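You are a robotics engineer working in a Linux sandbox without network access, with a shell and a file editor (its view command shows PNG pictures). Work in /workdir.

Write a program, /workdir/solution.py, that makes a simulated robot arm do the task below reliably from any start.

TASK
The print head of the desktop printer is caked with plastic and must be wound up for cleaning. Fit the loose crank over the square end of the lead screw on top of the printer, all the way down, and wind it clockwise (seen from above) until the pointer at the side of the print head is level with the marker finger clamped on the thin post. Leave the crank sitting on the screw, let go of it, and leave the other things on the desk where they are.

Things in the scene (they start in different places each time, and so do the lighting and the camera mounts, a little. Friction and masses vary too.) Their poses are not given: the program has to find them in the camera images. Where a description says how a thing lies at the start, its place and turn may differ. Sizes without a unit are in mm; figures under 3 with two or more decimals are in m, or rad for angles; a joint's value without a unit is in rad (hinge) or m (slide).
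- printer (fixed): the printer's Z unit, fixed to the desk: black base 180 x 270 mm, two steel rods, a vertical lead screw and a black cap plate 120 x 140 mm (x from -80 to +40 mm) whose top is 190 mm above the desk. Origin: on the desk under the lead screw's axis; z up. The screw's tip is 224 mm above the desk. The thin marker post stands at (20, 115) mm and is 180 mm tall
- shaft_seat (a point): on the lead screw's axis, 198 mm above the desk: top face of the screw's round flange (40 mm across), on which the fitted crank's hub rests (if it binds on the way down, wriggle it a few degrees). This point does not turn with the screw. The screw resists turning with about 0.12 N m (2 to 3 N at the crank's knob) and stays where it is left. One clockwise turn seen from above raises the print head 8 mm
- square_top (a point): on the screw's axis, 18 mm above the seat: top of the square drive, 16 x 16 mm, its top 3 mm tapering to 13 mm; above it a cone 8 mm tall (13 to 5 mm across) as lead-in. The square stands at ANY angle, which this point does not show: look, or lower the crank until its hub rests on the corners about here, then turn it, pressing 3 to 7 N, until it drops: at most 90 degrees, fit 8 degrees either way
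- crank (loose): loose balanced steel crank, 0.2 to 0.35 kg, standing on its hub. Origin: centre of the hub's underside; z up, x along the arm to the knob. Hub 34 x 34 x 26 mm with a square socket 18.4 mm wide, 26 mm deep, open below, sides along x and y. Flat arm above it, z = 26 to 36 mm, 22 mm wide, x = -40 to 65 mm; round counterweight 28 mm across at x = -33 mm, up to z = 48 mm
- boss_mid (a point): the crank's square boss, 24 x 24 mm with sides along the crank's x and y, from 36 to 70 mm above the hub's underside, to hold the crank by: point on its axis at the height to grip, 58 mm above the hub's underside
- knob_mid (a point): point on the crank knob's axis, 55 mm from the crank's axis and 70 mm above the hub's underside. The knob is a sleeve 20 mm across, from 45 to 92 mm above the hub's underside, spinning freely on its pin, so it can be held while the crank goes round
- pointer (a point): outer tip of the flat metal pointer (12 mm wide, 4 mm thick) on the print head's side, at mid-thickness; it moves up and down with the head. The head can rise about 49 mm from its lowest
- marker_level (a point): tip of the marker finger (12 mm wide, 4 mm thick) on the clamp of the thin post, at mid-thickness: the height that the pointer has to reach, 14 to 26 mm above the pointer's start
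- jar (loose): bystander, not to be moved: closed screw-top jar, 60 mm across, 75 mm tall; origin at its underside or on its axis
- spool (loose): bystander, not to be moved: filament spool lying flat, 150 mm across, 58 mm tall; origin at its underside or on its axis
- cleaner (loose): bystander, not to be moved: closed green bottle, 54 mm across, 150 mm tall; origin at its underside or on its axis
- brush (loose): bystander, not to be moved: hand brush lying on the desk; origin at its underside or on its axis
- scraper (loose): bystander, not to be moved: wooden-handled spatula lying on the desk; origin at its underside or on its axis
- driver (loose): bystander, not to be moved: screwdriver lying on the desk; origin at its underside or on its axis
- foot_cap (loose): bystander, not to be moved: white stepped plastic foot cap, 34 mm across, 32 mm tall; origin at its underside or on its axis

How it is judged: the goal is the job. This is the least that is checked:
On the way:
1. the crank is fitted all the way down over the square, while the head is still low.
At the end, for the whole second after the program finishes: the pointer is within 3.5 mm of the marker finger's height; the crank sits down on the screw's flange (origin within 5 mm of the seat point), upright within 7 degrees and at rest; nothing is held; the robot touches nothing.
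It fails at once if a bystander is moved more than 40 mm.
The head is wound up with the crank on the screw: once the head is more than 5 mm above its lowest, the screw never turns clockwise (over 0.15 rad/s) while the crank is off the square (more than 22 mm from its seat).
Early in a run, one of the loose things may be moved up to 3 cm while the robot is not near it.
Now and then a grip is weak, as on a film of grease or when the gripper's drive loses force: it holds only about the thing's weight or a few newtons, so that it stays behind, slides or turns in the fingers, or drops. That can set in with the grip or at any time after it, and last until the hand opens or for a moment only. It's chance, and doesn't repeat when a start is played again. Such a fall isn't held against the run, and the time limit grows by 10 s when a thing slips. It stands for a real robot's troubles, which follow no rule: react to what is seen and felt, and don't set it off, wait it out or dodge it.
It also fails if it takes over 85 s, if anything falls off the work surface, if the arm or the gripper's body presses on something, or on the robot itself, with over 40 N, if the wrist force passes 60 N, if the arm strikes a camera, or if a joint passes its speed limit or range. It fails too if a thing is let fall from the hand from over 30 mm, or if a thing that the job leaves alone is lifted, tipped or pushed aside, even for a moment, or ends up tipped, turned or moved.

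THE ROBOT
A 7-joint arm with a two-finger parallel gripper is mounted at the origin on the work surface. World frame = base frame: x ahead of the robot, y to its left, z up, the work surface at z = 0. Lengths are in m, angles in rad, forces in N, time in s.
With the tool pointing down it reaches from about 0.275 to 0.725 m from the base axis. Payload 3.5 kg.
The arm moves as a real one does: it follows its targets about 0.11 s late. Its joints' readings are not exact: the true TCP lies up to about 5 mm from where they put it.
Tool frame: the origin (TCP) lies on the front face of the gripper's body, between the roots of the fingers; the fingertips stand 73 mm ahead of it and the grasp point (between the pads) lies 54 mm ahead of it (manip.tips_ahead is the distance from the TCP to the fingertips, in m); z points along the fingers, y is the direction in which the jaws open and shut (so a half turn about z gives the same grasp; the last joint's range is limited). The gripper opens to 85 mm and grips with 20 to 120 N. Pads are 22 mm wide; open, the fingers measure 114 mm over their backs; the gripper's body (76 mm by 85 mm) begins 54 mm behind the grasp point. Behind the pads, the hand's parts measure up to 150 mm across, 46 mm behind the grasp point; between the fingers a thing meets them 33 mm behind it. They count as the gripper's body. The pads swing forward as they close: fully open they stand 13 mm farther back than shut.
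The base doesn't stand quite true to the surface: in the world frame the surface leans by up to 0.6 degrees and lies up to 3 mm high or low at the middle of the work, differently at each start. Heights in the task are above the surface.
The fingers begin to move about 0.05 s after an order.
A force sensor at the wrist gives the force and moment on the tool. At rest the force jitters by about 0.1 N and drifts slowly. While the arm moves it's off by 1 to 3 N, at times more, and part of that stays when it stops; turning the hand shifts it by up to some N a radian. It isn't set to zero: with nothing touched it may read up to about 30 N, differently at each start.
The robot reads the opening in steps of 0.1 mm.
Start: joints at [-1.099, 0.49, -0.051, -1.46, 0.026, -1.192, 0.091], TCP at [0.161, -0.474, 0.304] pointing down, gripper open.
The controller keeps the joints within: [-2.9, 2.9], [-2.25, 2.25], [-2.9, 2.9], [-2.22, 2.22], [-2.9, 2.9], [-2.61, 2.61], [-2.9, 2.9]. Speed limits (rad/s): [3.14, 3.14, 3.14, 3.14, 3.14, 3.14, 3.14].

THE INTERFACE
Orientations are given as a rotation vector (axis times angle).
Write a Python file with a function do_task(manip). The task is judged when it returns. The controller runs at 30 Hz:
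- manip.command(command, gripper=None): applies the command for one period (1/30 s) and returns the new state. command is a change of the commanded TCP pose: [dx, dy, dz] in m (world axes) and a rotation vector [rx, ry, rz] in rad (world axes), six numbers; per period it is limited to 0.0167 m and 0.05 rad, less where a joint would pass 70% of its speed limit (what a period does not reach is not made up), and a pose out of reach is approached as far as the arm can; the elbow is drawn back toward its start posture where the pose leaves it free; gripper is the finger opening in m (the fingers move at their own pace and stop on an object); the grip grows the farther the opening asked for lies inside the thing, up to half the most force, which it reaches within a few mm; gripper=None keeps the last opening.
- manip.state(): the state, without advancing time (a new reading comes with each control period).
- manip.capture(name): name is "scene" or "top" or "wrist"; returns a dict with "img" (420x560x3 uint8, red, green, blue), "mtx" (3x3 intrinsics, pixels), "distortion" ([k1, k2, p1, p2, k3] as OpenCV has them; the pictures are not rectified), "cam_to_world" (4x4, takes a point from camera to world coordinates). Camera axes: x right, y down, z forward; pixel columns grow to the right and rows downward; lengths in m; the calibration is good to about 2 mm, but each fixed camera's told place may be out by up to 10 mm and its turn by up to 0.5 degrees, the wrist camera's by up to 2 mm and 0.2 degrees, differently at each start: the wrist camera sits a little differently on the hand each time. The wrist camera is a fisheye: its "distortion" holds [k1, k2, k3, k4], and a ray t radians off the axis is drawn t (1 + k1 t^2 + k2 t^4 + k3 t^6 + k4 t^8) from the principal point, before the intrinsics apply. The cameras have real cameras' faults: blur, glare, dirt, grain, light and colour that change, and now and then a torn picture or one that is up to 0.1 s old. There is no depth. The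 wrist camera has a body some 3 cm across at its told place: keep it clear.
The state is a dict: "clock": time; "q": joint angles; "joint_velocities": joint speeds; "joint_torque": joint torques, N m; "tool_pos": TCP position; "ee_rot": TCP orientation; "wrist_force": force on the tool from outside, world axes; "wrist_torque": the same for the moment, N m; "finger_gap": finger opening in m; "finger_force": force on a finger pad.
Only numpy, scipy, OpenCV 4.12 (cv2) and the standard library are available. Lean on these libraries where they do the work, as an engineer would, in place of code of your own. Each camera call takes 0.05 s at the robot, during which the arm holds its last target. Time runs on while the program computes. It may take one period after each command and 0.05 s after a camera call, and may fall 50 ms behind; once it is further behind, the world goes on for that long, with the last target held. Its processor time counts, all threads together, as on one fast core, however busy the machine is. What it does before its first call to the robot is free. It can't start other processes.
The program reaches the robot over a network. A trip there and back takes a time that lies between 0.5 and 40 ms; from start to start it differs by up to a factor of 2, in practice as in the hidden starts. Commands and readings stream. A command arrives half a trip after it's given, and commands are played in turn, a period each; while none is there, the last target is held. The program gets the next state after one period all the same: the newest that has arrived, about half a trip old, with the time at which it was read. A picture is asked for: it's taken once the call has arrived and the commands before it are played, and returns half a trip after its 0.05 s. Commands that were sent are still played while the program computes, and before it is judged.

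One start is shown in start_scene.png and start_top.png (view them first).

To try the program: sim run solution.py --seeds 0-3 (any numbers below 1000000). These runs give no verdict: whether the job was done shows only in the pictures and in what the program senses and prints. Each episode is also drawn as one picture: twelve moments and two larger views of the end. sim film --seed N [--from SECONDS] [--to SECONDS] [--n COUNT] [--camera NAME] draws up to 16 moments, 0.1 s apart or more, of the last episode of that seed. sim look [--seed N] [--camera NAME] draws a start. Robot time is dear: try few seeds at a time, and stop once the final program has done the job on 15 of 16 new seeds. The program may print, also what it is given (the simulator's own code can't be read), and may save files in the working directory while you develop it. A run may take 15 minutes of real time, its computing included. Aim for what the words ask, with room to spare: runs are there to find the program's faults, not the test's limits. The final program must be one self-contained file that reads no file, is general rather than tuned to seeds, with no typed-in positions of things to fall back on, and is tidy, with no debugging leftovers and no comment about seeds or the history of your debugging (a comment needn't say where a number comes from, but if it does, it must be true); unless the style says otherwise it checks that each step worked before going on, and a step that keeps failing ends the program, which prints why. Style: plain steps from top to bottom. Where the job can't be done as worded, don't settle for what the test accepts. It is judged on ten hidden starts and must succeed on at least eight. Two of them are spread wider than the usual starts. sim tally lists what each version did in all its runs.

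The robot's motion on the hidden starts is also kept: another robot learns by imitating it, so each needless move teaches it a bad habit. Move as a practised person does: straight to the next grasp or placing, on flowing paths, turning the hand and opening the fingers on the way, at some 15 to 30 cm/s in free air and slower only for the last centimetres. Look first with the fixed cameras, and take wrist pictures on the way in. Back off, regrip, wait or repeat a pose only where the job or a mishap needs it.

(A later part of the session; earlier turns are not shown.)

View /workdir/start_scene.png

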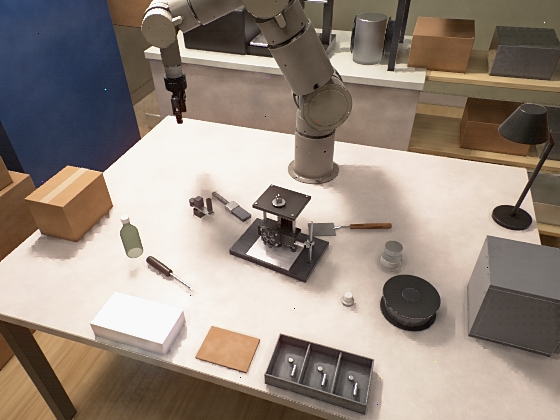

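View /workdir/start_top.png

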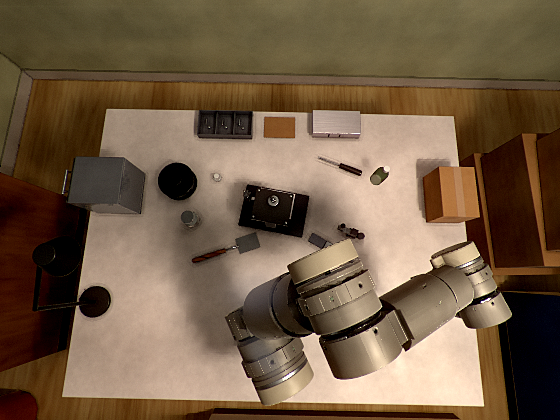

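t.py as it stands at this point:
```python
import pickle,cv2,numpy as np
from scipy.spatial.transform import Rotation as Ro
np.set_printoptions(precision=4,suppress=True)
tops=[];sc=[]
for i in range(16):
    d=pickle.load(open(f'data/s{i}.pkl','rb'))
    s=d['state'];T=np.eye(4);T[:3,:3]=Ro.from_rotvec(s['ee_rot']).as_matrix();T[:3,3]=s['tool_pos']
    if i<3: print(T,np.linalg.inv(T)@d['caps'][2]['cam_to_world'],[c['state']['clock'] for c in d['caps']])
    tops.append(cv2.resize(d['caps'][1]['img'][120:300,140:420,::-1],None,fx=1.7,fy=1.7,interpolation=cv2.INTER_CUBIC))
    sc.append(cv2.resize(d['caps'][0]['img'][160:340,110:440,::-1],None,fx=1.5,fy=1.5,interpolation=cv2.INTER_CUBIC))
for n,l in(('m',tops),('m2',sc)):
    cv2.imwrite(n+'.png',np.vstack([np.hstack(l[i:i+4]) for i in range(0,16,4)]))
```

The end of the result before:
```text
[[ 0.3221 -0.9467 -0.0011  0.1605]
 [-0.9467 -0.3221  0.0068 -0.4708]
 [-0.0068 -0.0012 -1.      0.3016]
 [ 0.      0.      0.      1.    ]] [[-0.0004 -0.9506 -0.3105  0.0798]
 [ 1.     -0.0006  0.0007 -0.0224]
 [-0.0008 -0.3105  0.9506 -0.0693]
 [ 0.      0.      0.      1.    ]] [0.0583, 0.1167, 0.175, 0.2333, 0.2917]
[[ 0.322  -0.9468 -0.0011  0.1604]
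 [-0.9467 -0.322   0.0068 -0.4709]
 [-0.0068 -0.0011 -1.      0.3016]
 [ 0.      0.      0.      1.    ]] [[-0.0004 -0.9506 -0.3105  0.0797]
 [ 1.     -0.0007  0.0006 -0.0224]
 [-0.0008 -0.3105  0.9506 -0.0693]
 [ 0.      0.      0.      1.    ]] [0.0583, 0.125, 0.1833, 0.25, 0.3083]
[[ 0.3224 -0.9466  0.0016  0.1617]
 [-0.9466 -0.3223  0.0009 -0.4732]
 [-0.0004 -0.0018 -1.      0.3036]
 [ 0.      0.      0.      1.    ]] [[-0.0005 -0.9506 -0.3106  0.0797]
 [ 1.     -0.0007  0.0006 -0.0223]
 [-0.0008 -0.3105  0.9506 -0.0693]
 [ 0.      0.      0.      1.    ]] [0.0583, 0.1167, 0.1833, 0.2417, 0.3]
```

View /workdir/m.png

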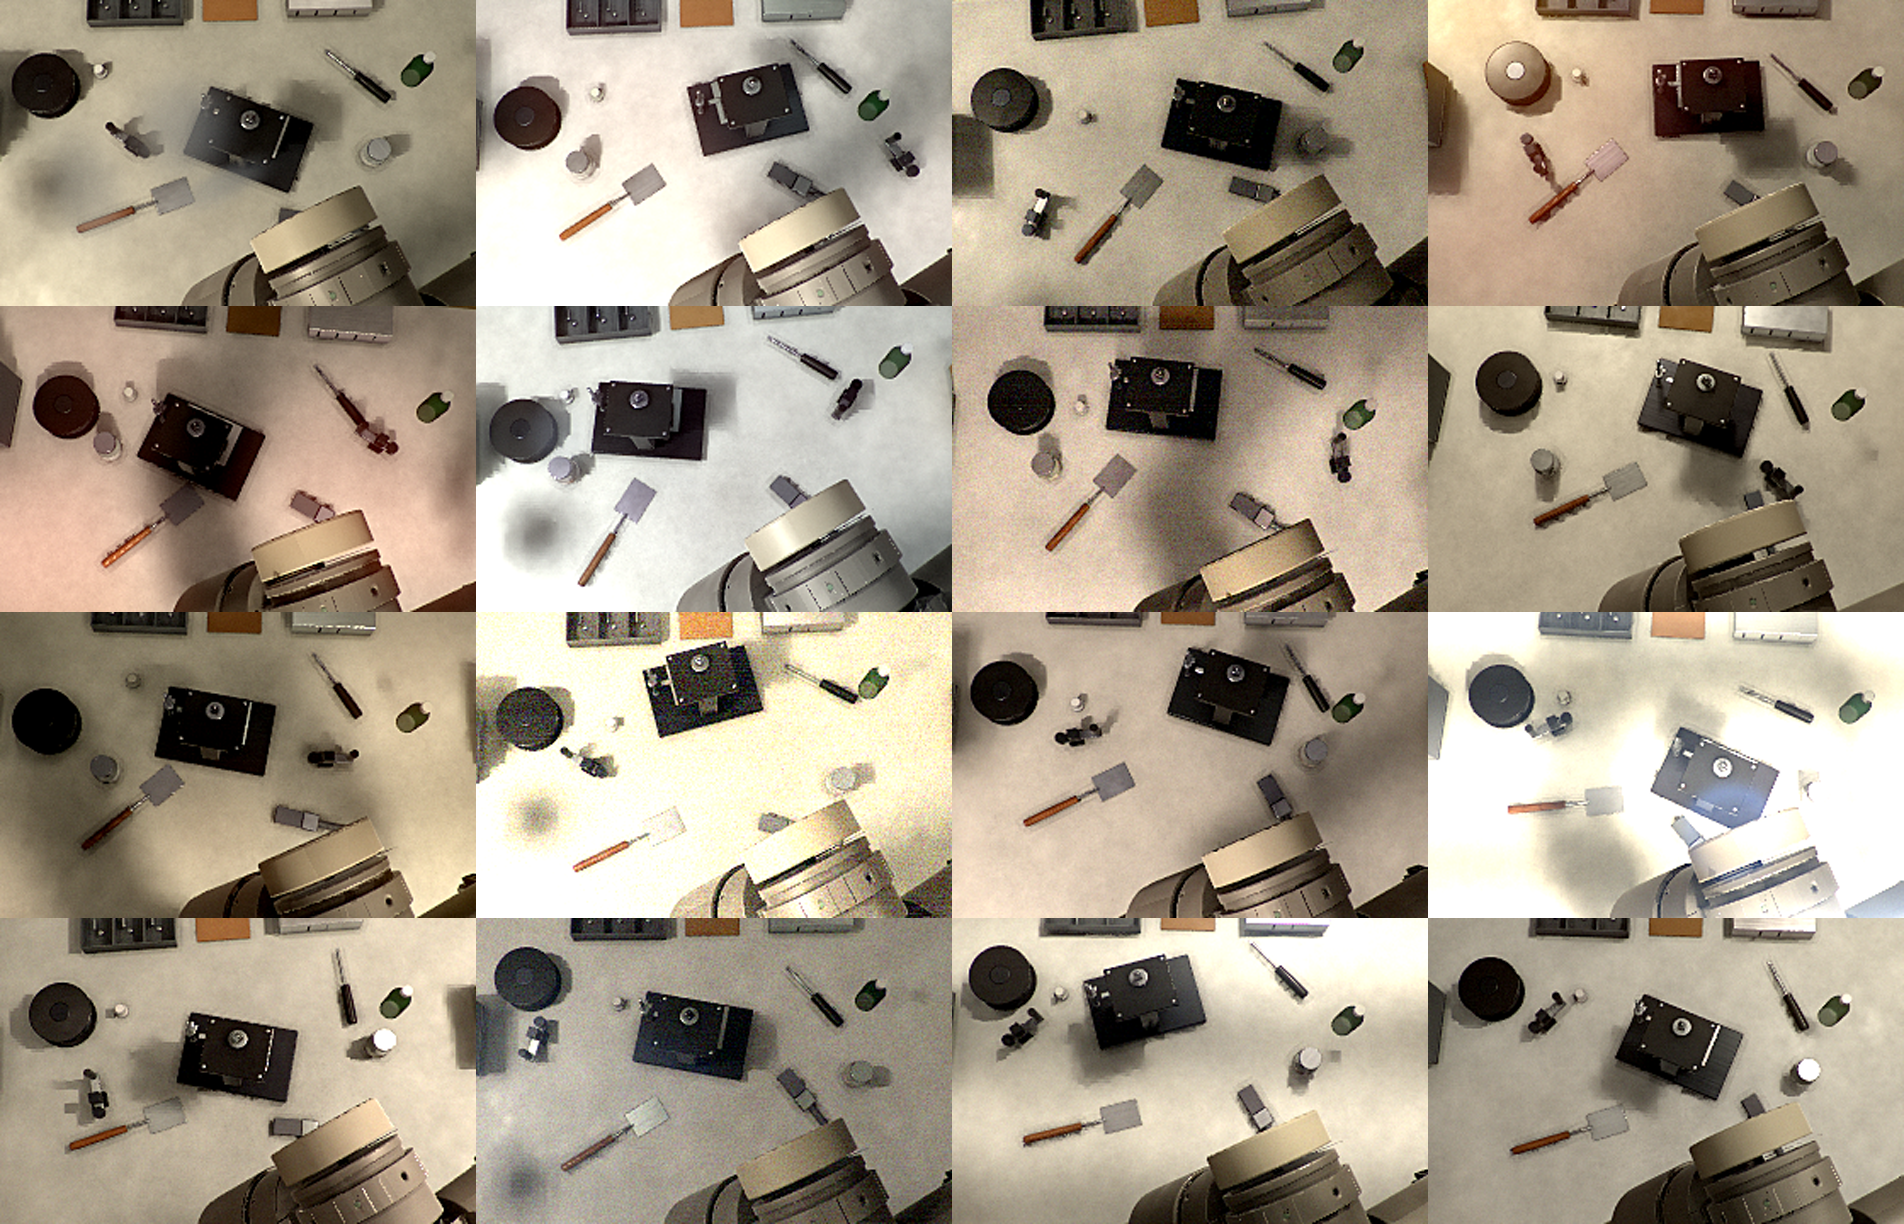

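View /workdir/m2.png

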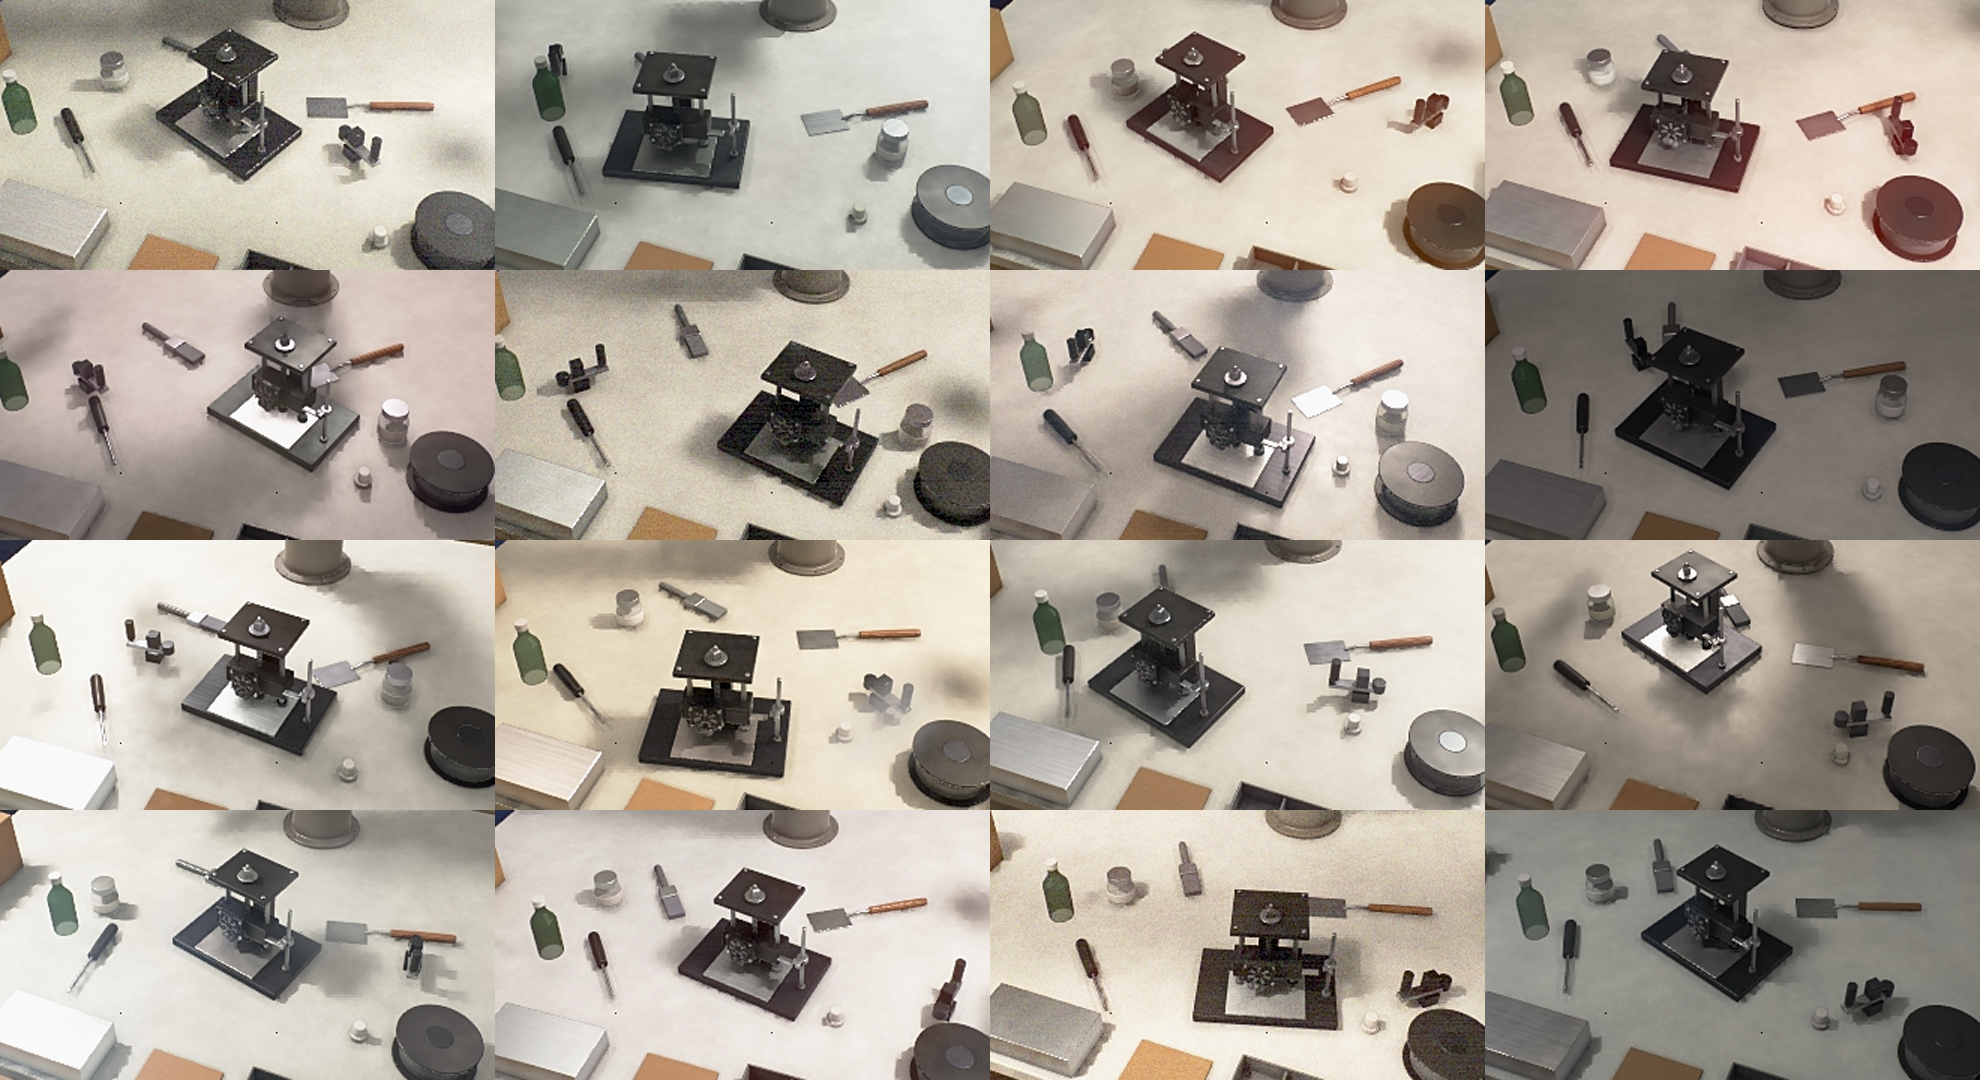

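```bash
cd /workdir; cat > lib.py <<'E'
import numpy as np, cv2, pickle
from scipy.spatial.transform import Rotation as Ro
np.set_printoptions(precision=4,suppress=True,linewidth=170)
def proj(c,P):
    T=c['cam_to_world'];X=(np.asarray(P,float).reshape(-1,3)-T[:3,3])@T[:3,:3]
    if len(c['distortion'])==4:
        r=np.hypot(X[:,0],X[:,1])+1e-12;t=np.arctan2(r,X[:,2]);k=c['distortion']
        d=t*(1+k[0]*t**2+k[1]*t**4+k[2]*t**6+k[3]*t**8)
        return X[:,:2]*(d/r)[:,None]*np.diag(c['mtx'])[:2]+c['mtx'][:2,2]
    return cv2.projectPoints(X,np.zeros(3),np.zeros(3),c['mtx'],c['distortion'])[0][:,0]
def ray(c,uv):
    uv=np.array(uv,float).reshape(1,1,2)
    f=cv2.fisheye.undistortPoints if len(c['distortion'])==4 else cv2.undistortPoints
    x=f(uv,c['mtx'],c['distortion'])[0,0];d=c['cam_to_world'][:3,:3]@np.r_[x,1]
    return c['cam_to_world'][:3,3],d/np.linalg.norm(d)
def onz(c,uv,z):
    o,d=ray(c,uv);return o+d*(z-o[2])/d[2]
def load(f): return pickle.load(open(f,'rb'))
E
cat > t.py <<'E'
from lib import *
org=lambda i:np.array([476*(i%4),306*(i//4)])
for i,fl,cr,a,b in[(0,(249,120),(133,143),(200,86),(313,122)),(1,(752,85),(903,157),(686,86),(795,62)),(6,(1160,375),(1340,460),(1110,359),(1222,368))]:
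    c=load(f'data/s{i}.pkl')['caps'][1]
    f=lambda p:(np.array(p)-org(i))/1.7+(140,120)
    A,B=onz(c,f(a),.01),onz(c,f(b),.01)
    print(i,onz(c,f(fl),.2),onz(c,f(cr),.04),A,B,np.degrees(np.arctan2(*(A-B)[1::-1]))-90)
E
python3 t.py
```

```text
0 [ 0.5121 -0.0394  0.2   ] [0.5041 0.2354 0.04  ] [0.6504 0.0763 0.01  ] [ 0.55   -0.1993  0.01  ] -20.017895144640747
1 [ 0.5794 -0.0807  0.2   ] [ 0.4354 -0.4435  0.04  ] [0.6441 0.0718 0.01  ] [ 0.696  -0.2068  0.01  ] 10.544508014012479
6 [0.6275 0.0502 0.2   ] [ 0.4749 -0.3756  0.04  ] [0.7303 0.1891 0.01  ] [ 0.7107 -0.0942  0.01  ] -3.947650704667808
```

```bash
cd /workdir; cat > survey.py <<'E'
import numpy as np, pickle
from scipy.spatial.transform import Rotation as Ro
def down(yaw,tilt=0): return Ro.from_euler('z',yaw)*Ro.from_euler('y',-tilt)*Ro.from_euler('x',np.pi)
def do_task(manip):
    s=manip.state(); cur=[s['tool_pos'].copy(),Ro.from_rotvec(s['ee_rot'])]
    log=[];caps=[]
    def go(p,R,name=None):
        p0,R0=cur; dv=(R*R0.inv()).as_rotvec(); p=np.array(p)
        n=int(max(np.linalg.norm(p-p0)/0.25,np.linalg.norm(dv)/0.8,0.4)*30)+1
        u=np.linspace(0,1,n+1);u=u*u*(3-2*u)
        for d in np.diff(u): log.append((manip.command(np.r_[(p-p0)*d,dv*d]),np.r_[(p-p0)*d,dv*d]))
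        for _ in range(8): log.append((manip.command(np.zeros(6)),np.zeros(6)))
        cur[:]=p,R
        if name:
            c=manip.capture('wrist');c['name']=name;c['state']=manip.state();caps.append(c)
            print(name,np.round(c['state']['tool_pos']-p,4),np.round(c['state']['q'],2))
    O=np.array([.512,-.039,0]);a=np.radians(-20);Rp=Ro.from_euler('z',a)
    P=lambda x,y,z:O+Rp.apply([x,y,z])
    go(P(-.1,-.15,.42),down(a),'a')
    go(P(0,0,.40),down(a),'b')
    go(P(-.05,0,.32),down(a),'c')
    go(P(-.18,.11,.32),down(a),'d')
    go(P(-.19,.11,.2),down(a),'e')
    go(P(-.19,.11,.15),down(a,.5),'f')
    go(P(-.19,.11,.33),down(a),None)
    go(P(.14,.12,.33),down(a+1.5),'g')
    go(P(.16,.08,.18),down(a+1.5),'h')
    go(P(.16,.08,.33),down(a+1.5))
    go([.504,.235,.33],down(.5),'i')
    go([.504,.235,.25],down(.5),'j')
    go([.504,.235,.19],down(.5),'k')
    pickle.dump({'caps':caps,'log':log},open('/workdir/data/survey0.pkl','wb'))
E
sim run survey.py --seeds 0; cat > t.py <<'E'
from lib import *
d=load('data/survey0.pkl')
l=[c['img'][...,::-1] for c in d['caps']];l+=[l[0]*0]*(12-len(l))
cv2.imwrite('m.png',np.vstack([np.hstack(l[i:i+3]) for i in range(0,12,3)]))
E
python3 t.py
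```

View /workdir/m.png

```text
seed 0: ran (16.12 s)
  peaks (forces smoothed over 0.04 s; joint_speed as a share of its limit): {'wrist_N': 2.62, 'joint_speed': 0.69}
  printed:
    a [-0.0007 -0.0034  0.0022] [-0.35  0.11  0.12 -1.6  -0.02 -1.42  0.13]
    b [-0.0005 -0.0039  0.0026] [-0.12  0.37  0.23 -1.31 -0.09 -1.46  0.45]
    c [ 0.0002 -0.003   0.0034] [ 0.    0.34  0.09 -1.61 -0.04 -1.19  0.45]
    d [-0.0002 -0.0039  0.0023] [ 0.42  0.21  0.05 -1.8  -0.02 -1.13  0.82]
    e [ 0.0002 -0.0028  0.003 ] [ 0.5   0.4  -0.03 -1.98  0.01 -0.76  0.82]
    f [ 0.0001 -0.0011  0.0018] [ 1.28  0.86 -0.64 -2.2   0.06 -0.    1.17]
    g [-0.0005 -0.0025 -0.0058] [-0.02  0.87  0.39 -0.64 -0.28 -1.65 -0.93]
    h [ 0.0003 -0.0035 -0.0023] [-0.07  0.97  0.27 -0.9  -0.22 -1.28 -1.  ]
    i [ 0.0005 -0.0034 -0.0022] [ 0.52  0.56  0.03 -1.26 -0.02 -1.3   0.05]
    j [ 0.0002 -0.0029 -0.0036] [ 0.53  0.64  0.01 -1.39 -0.01 -1.1   0.04]
    k [ 0.0003 -0.0026 -0.0031] [ 0.54  0.71 -0.   -1.45  0.   -0.96  0.03]
seed 0 drawn, picture: /workdir/pics/film_17_0.png
1 run
```

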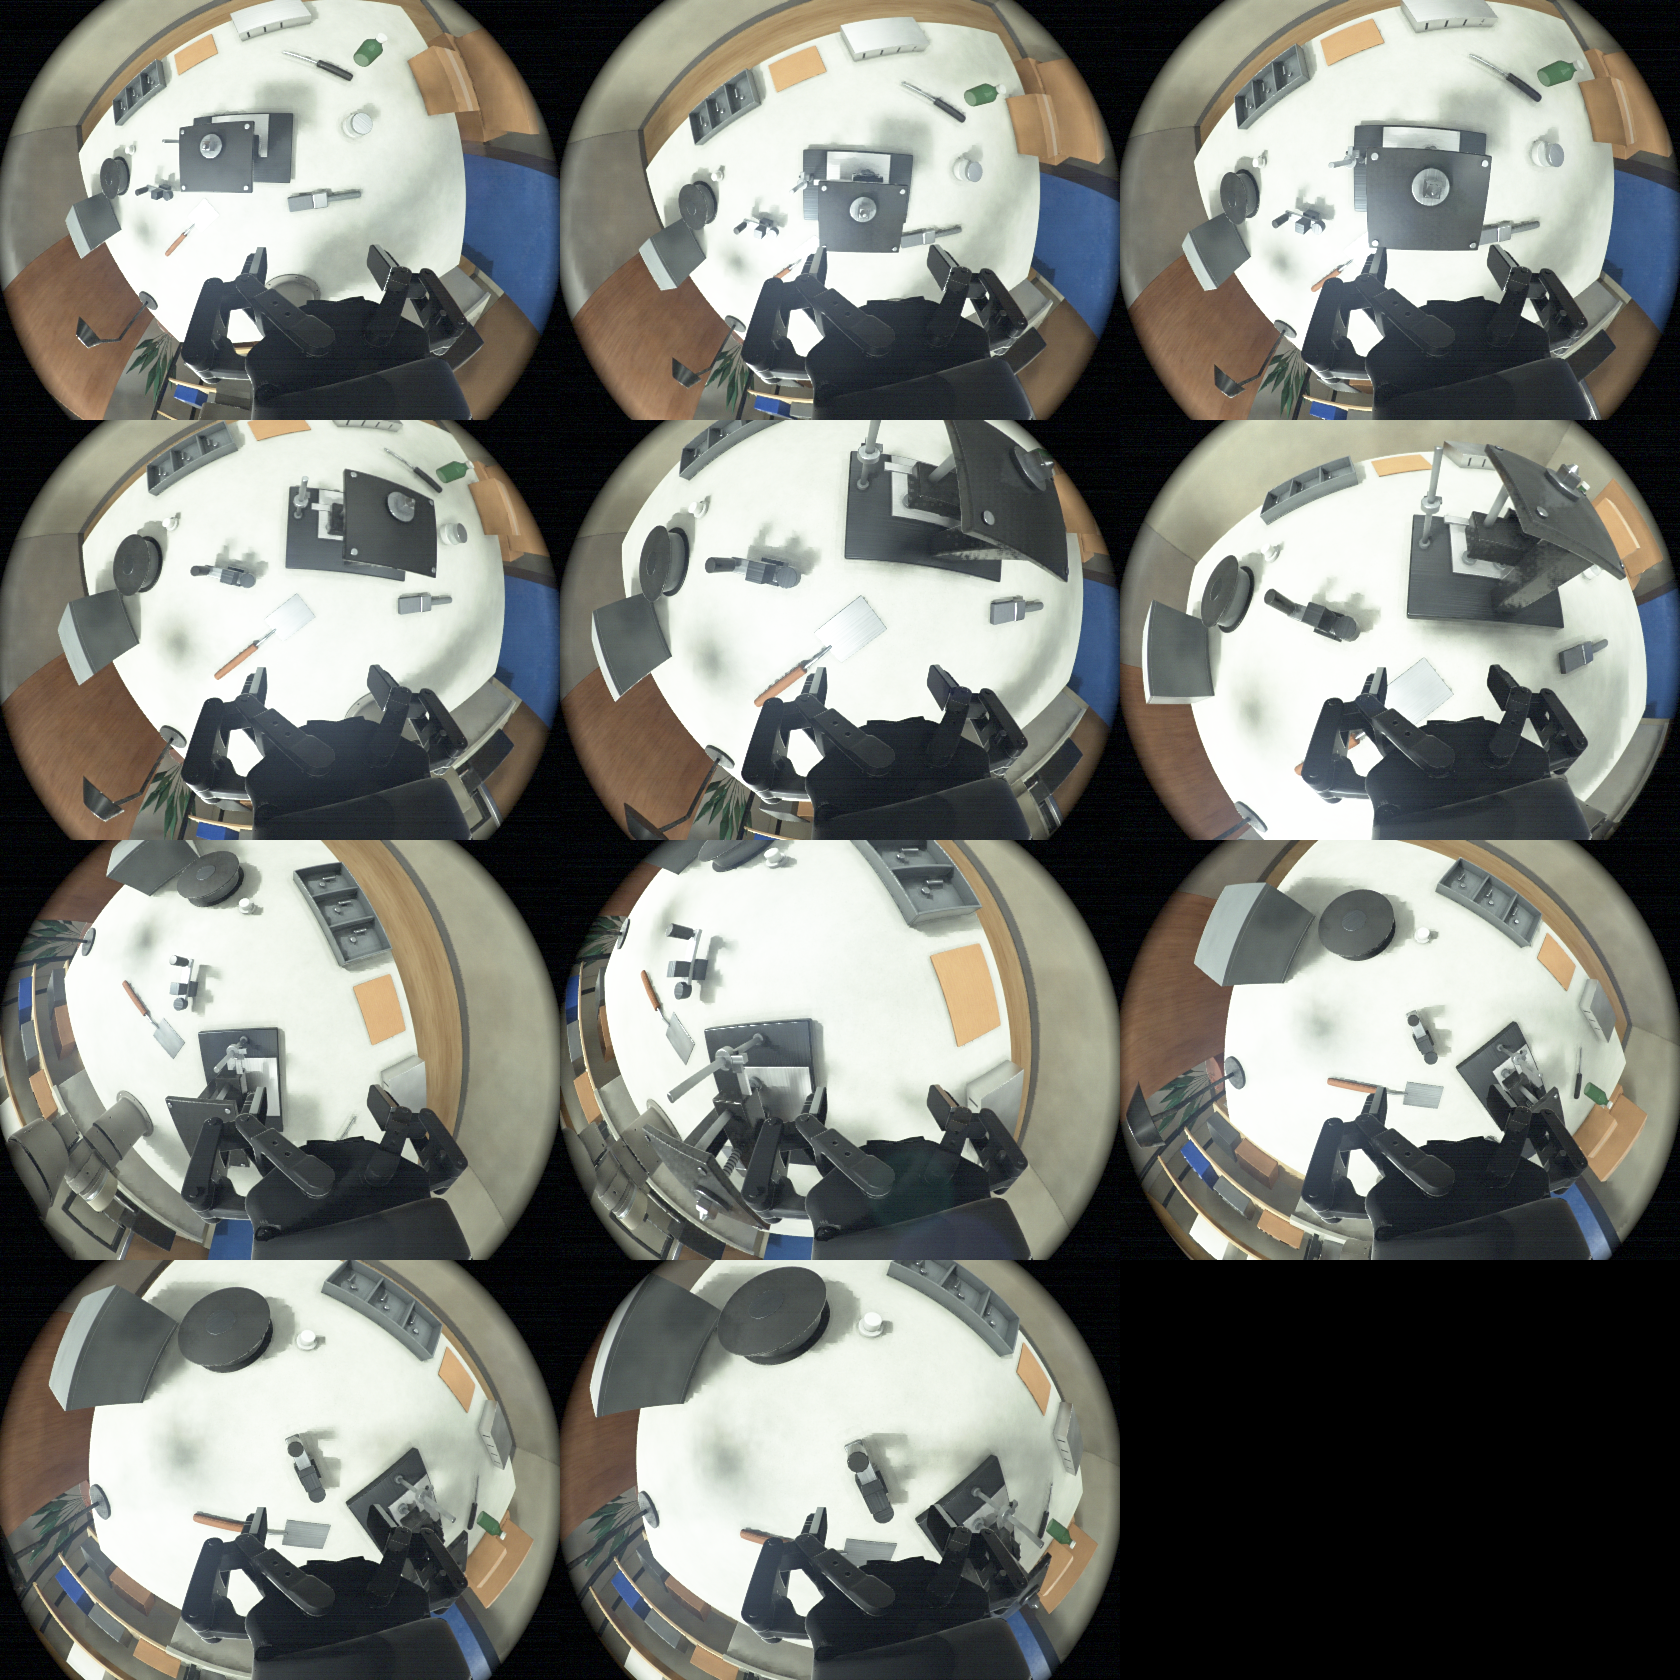

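```bash
cd /workdir; cat >> lib.py <<'E'
def virt(c,P,half,n=560,up=(0,0,1)):
    o=c['cam_to_world'][:3,3];z=P-o;D=np.linalg.norm(z);z/=D
    x=np.cross(z,up);x/=np.linalg.norm(x);y=np.cross(z,x)
    g=np.linspace(-half,half,n);U,V=np.meshgrid(g,g)
    uv=proj(c,P+U[...,None]*x+V[...,None]*y).reshape(n,n,2).astype(np.float32)
    return cv2.remap(c['img'][...,::-1],uv[...,0],uv[...,1],cv2.INTER_CUBIC)
def mont(l,k,f='m.png'):
    l=list(l);l+=[l[0]*0]*(-len(l)%k)
    cv2.imwrite(f,np.vstack([np.hstack(l[i:i+k]) for i in range(0,len(l),k)]))
E
cat > t.py <<'E'
from lib import *
d=load('data/survey0.pkl');C={c['name']:c for c in d['caps']}
O=np.array([.512,-.039,0]);a=np.radians(-20);Rp=Ro.from_euler('z',a)
P=lambda x,y,z:O+Rp.apply([x,y,z])
l=[virt(C[k],P(.02,.09,.08),.07) for k in 'defghk']+[virt(C[k],P(0,0,.2),.05) for k in 'bcd']
mont(l,3)
E
python3 t.py
```

View /workdir/m.png

View /workdir/pics/film_17_0.png

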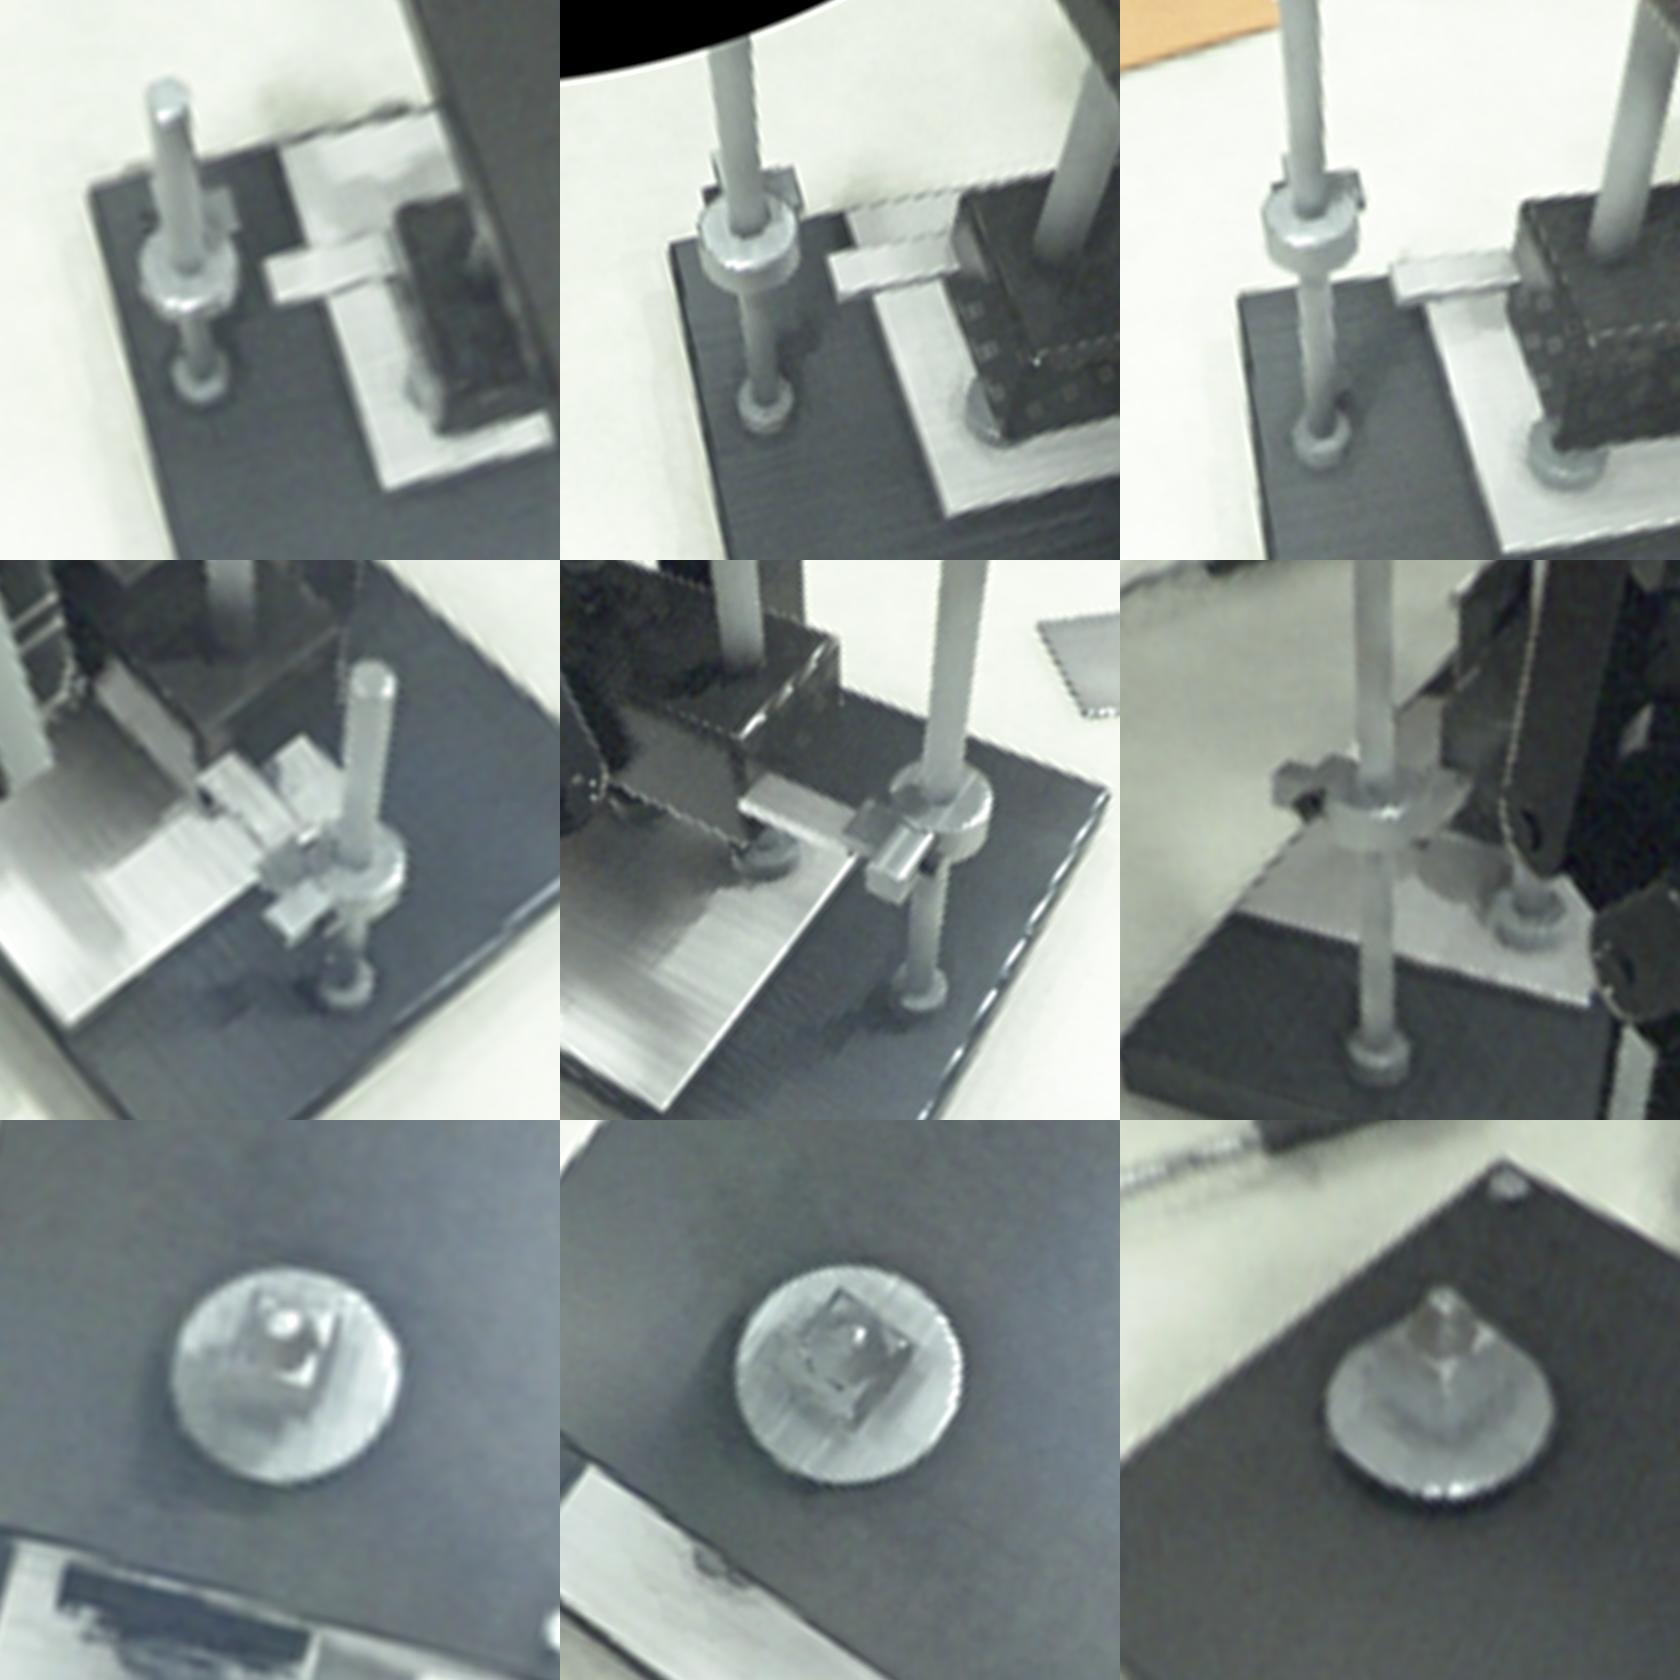

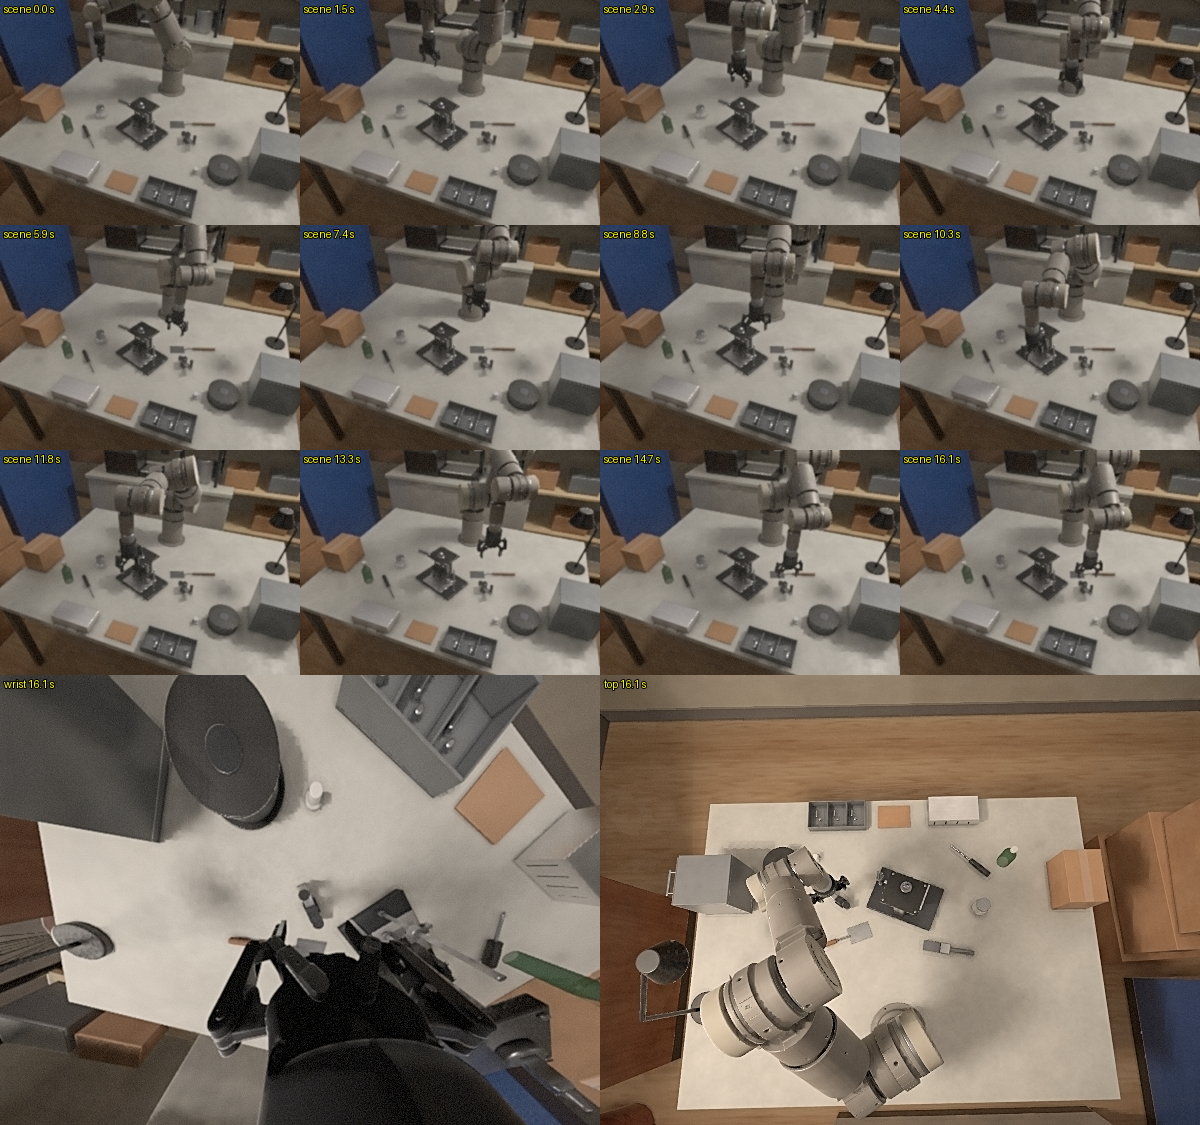

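```bash
cd /workdir; python3 - <<'E'
s=open('survey.py').read()
i=s.index('    O=np')
s=s[:i].replace("np.r_[(p-p0)*d,dv*d]),np","np.r_[(p-p0)*d,dv*d],0.0),np")+'''    O=np.array([.579,-.081,0]);a=np.radians(10.5);Rp=Ro.from_euler('z',a)
    P=lambda x,y,z:O+Rp.apply([x,y,z]);r=np.radians
    go(P(-.1,-.1,.36),down(a),'a')
    go(P(-.04,.04,.325),down(a+r(135)),'w1')
    go(P(0,.055,.325),down(a+r(90)),'w2')
    go(P(.055,0,.325),down(a+r(45)),'w3')
    go(P(.04,.04,.325),down(a+r(45)),'w4')
    go(P(-.05,.2,.32),down(a),None)
    go(P(-.05,.2,.12),down(a),'s1')
    go(P(0.0,.2,.11),down(a),'s2')
    go(P(.11,.2,.12),down(a-r(45)),'s3')
    go(P(.11,.195,.11),down(a-r(90)),'s4')
    go(P(.11,.195,.2),down(a-r(90)),'s5')
    go(P(-.02,.2,.2),down(a-r(45)),'s6')
    go(P(-.1,.19,.12),down(a-r(45)),'s7')
    go(P(-.1,.19,.11),down(a-r(90)),'s8')
    go(P(-.1,.19,.17),down(a-r(20),.5),'s9')
    pickle.dump({'caps':caps,'log':log},open('/workdir/data/survey1.pkl','wb'))
'''
open('survey.py','w').write(s)
E
sim run survey.py --seeds 1
cat > t.py <<'E'
from lib import *
d=load('data/survey1.pkl');C={c['name']:c for c in d['caps']}
O=np.array([.579,-.081,0]);a=np.radians(10.5);Rp=Ro.from_euler('z',a)
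P=lambda x,y,z:O+Rp.apply([x,y,z])
l=[virt(C[k],P(.03,.1,.08),.05,480) for k in list(C)[1:]]+[virt(c,P(.03,.1,.08),.05,480) for c in load('data/s1.pkl')['caps'][:2]]
mont(l,4)
E
python3 t.py
```

View /workdir/m.png

```text
seed 1: ran (22.23 s)
  peaks (forces smoothed over 0.04 s; joint_speed as a share of its limit): {'wrist_N': 2.43, 'joint_speed': 0.45}
  printed:
    a [-0.0005 -0.0034  0.0024] [-0.46  0.43  0.28 -1.34 -0.12 -1.38 -0.36]
    w1 [ 0.0001 -0.0027  0.0022] [-0.21  0.44  0.34 -1.43 -0.14 -1.3  -2.41]
    w2 [ 0.0002 -0.0027  0.0022] [-0.04  0.57  0.15 -1.22 -0.08 -1.36 -1.65]
    w3 [ 0.0006 -0.002   0.0012] [-0.08  0.77  0.13 -0.86 -0.08 -1.51 -0.95]
    w4 [ 0.0002 -0.0028  0.0024] [-0.02  0.7   0.1  -0.99 -0.06 -1.44 -0.9 ]
    s1 [ 0.0005 -0.0025  0.0025] [ 0.39  0.77 -0.11 -1.62  0.11 -0.75  0.05]
    s2 [-0.0006 -0.0028  0.0018] [ 0.34  0.85 -0.06 -1.46  0.06 -0.82  0.08]
    s3 [-0.     -0.0025  0.0015] [ 0.3   1.06 -0.03 -0.95  0.02 -1.13  0.88]
    s4 [-0.0003 -0.0025  0.0016] [ 0.31  1.09 -0.06 -0.93  0.06 -1.13  1.64]
    s5 [-0.     -0.0026  0.0009] [ 0.28  0.97 -0.   -0.88 -0.01 -1.3   1.67]
    s6 [ 0.0008 -0.0024  0.0035] [ 0.31  0.65  0.01 -1.51 -0.02 -0.98  0.93]
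    s7 [ 0.001  -0.0023  0.003 ] [ 0.36  0.68 -0.07 -1.82  0.06 -0.65  0.86]
    s8 [ 0.0005 -0.0021  0.0018] [ 0.47  0.77 -0.23 -1.73  0.25 -0.67  1.49]
    s9 [ 0.     -0.0022  0.0031] [ 0.89  0.71 -0.52 -2.14 -0.05  0.04  0.77]
seed 1 drawn, picture: /workdir/pics/film_18_1.png
1 run
```

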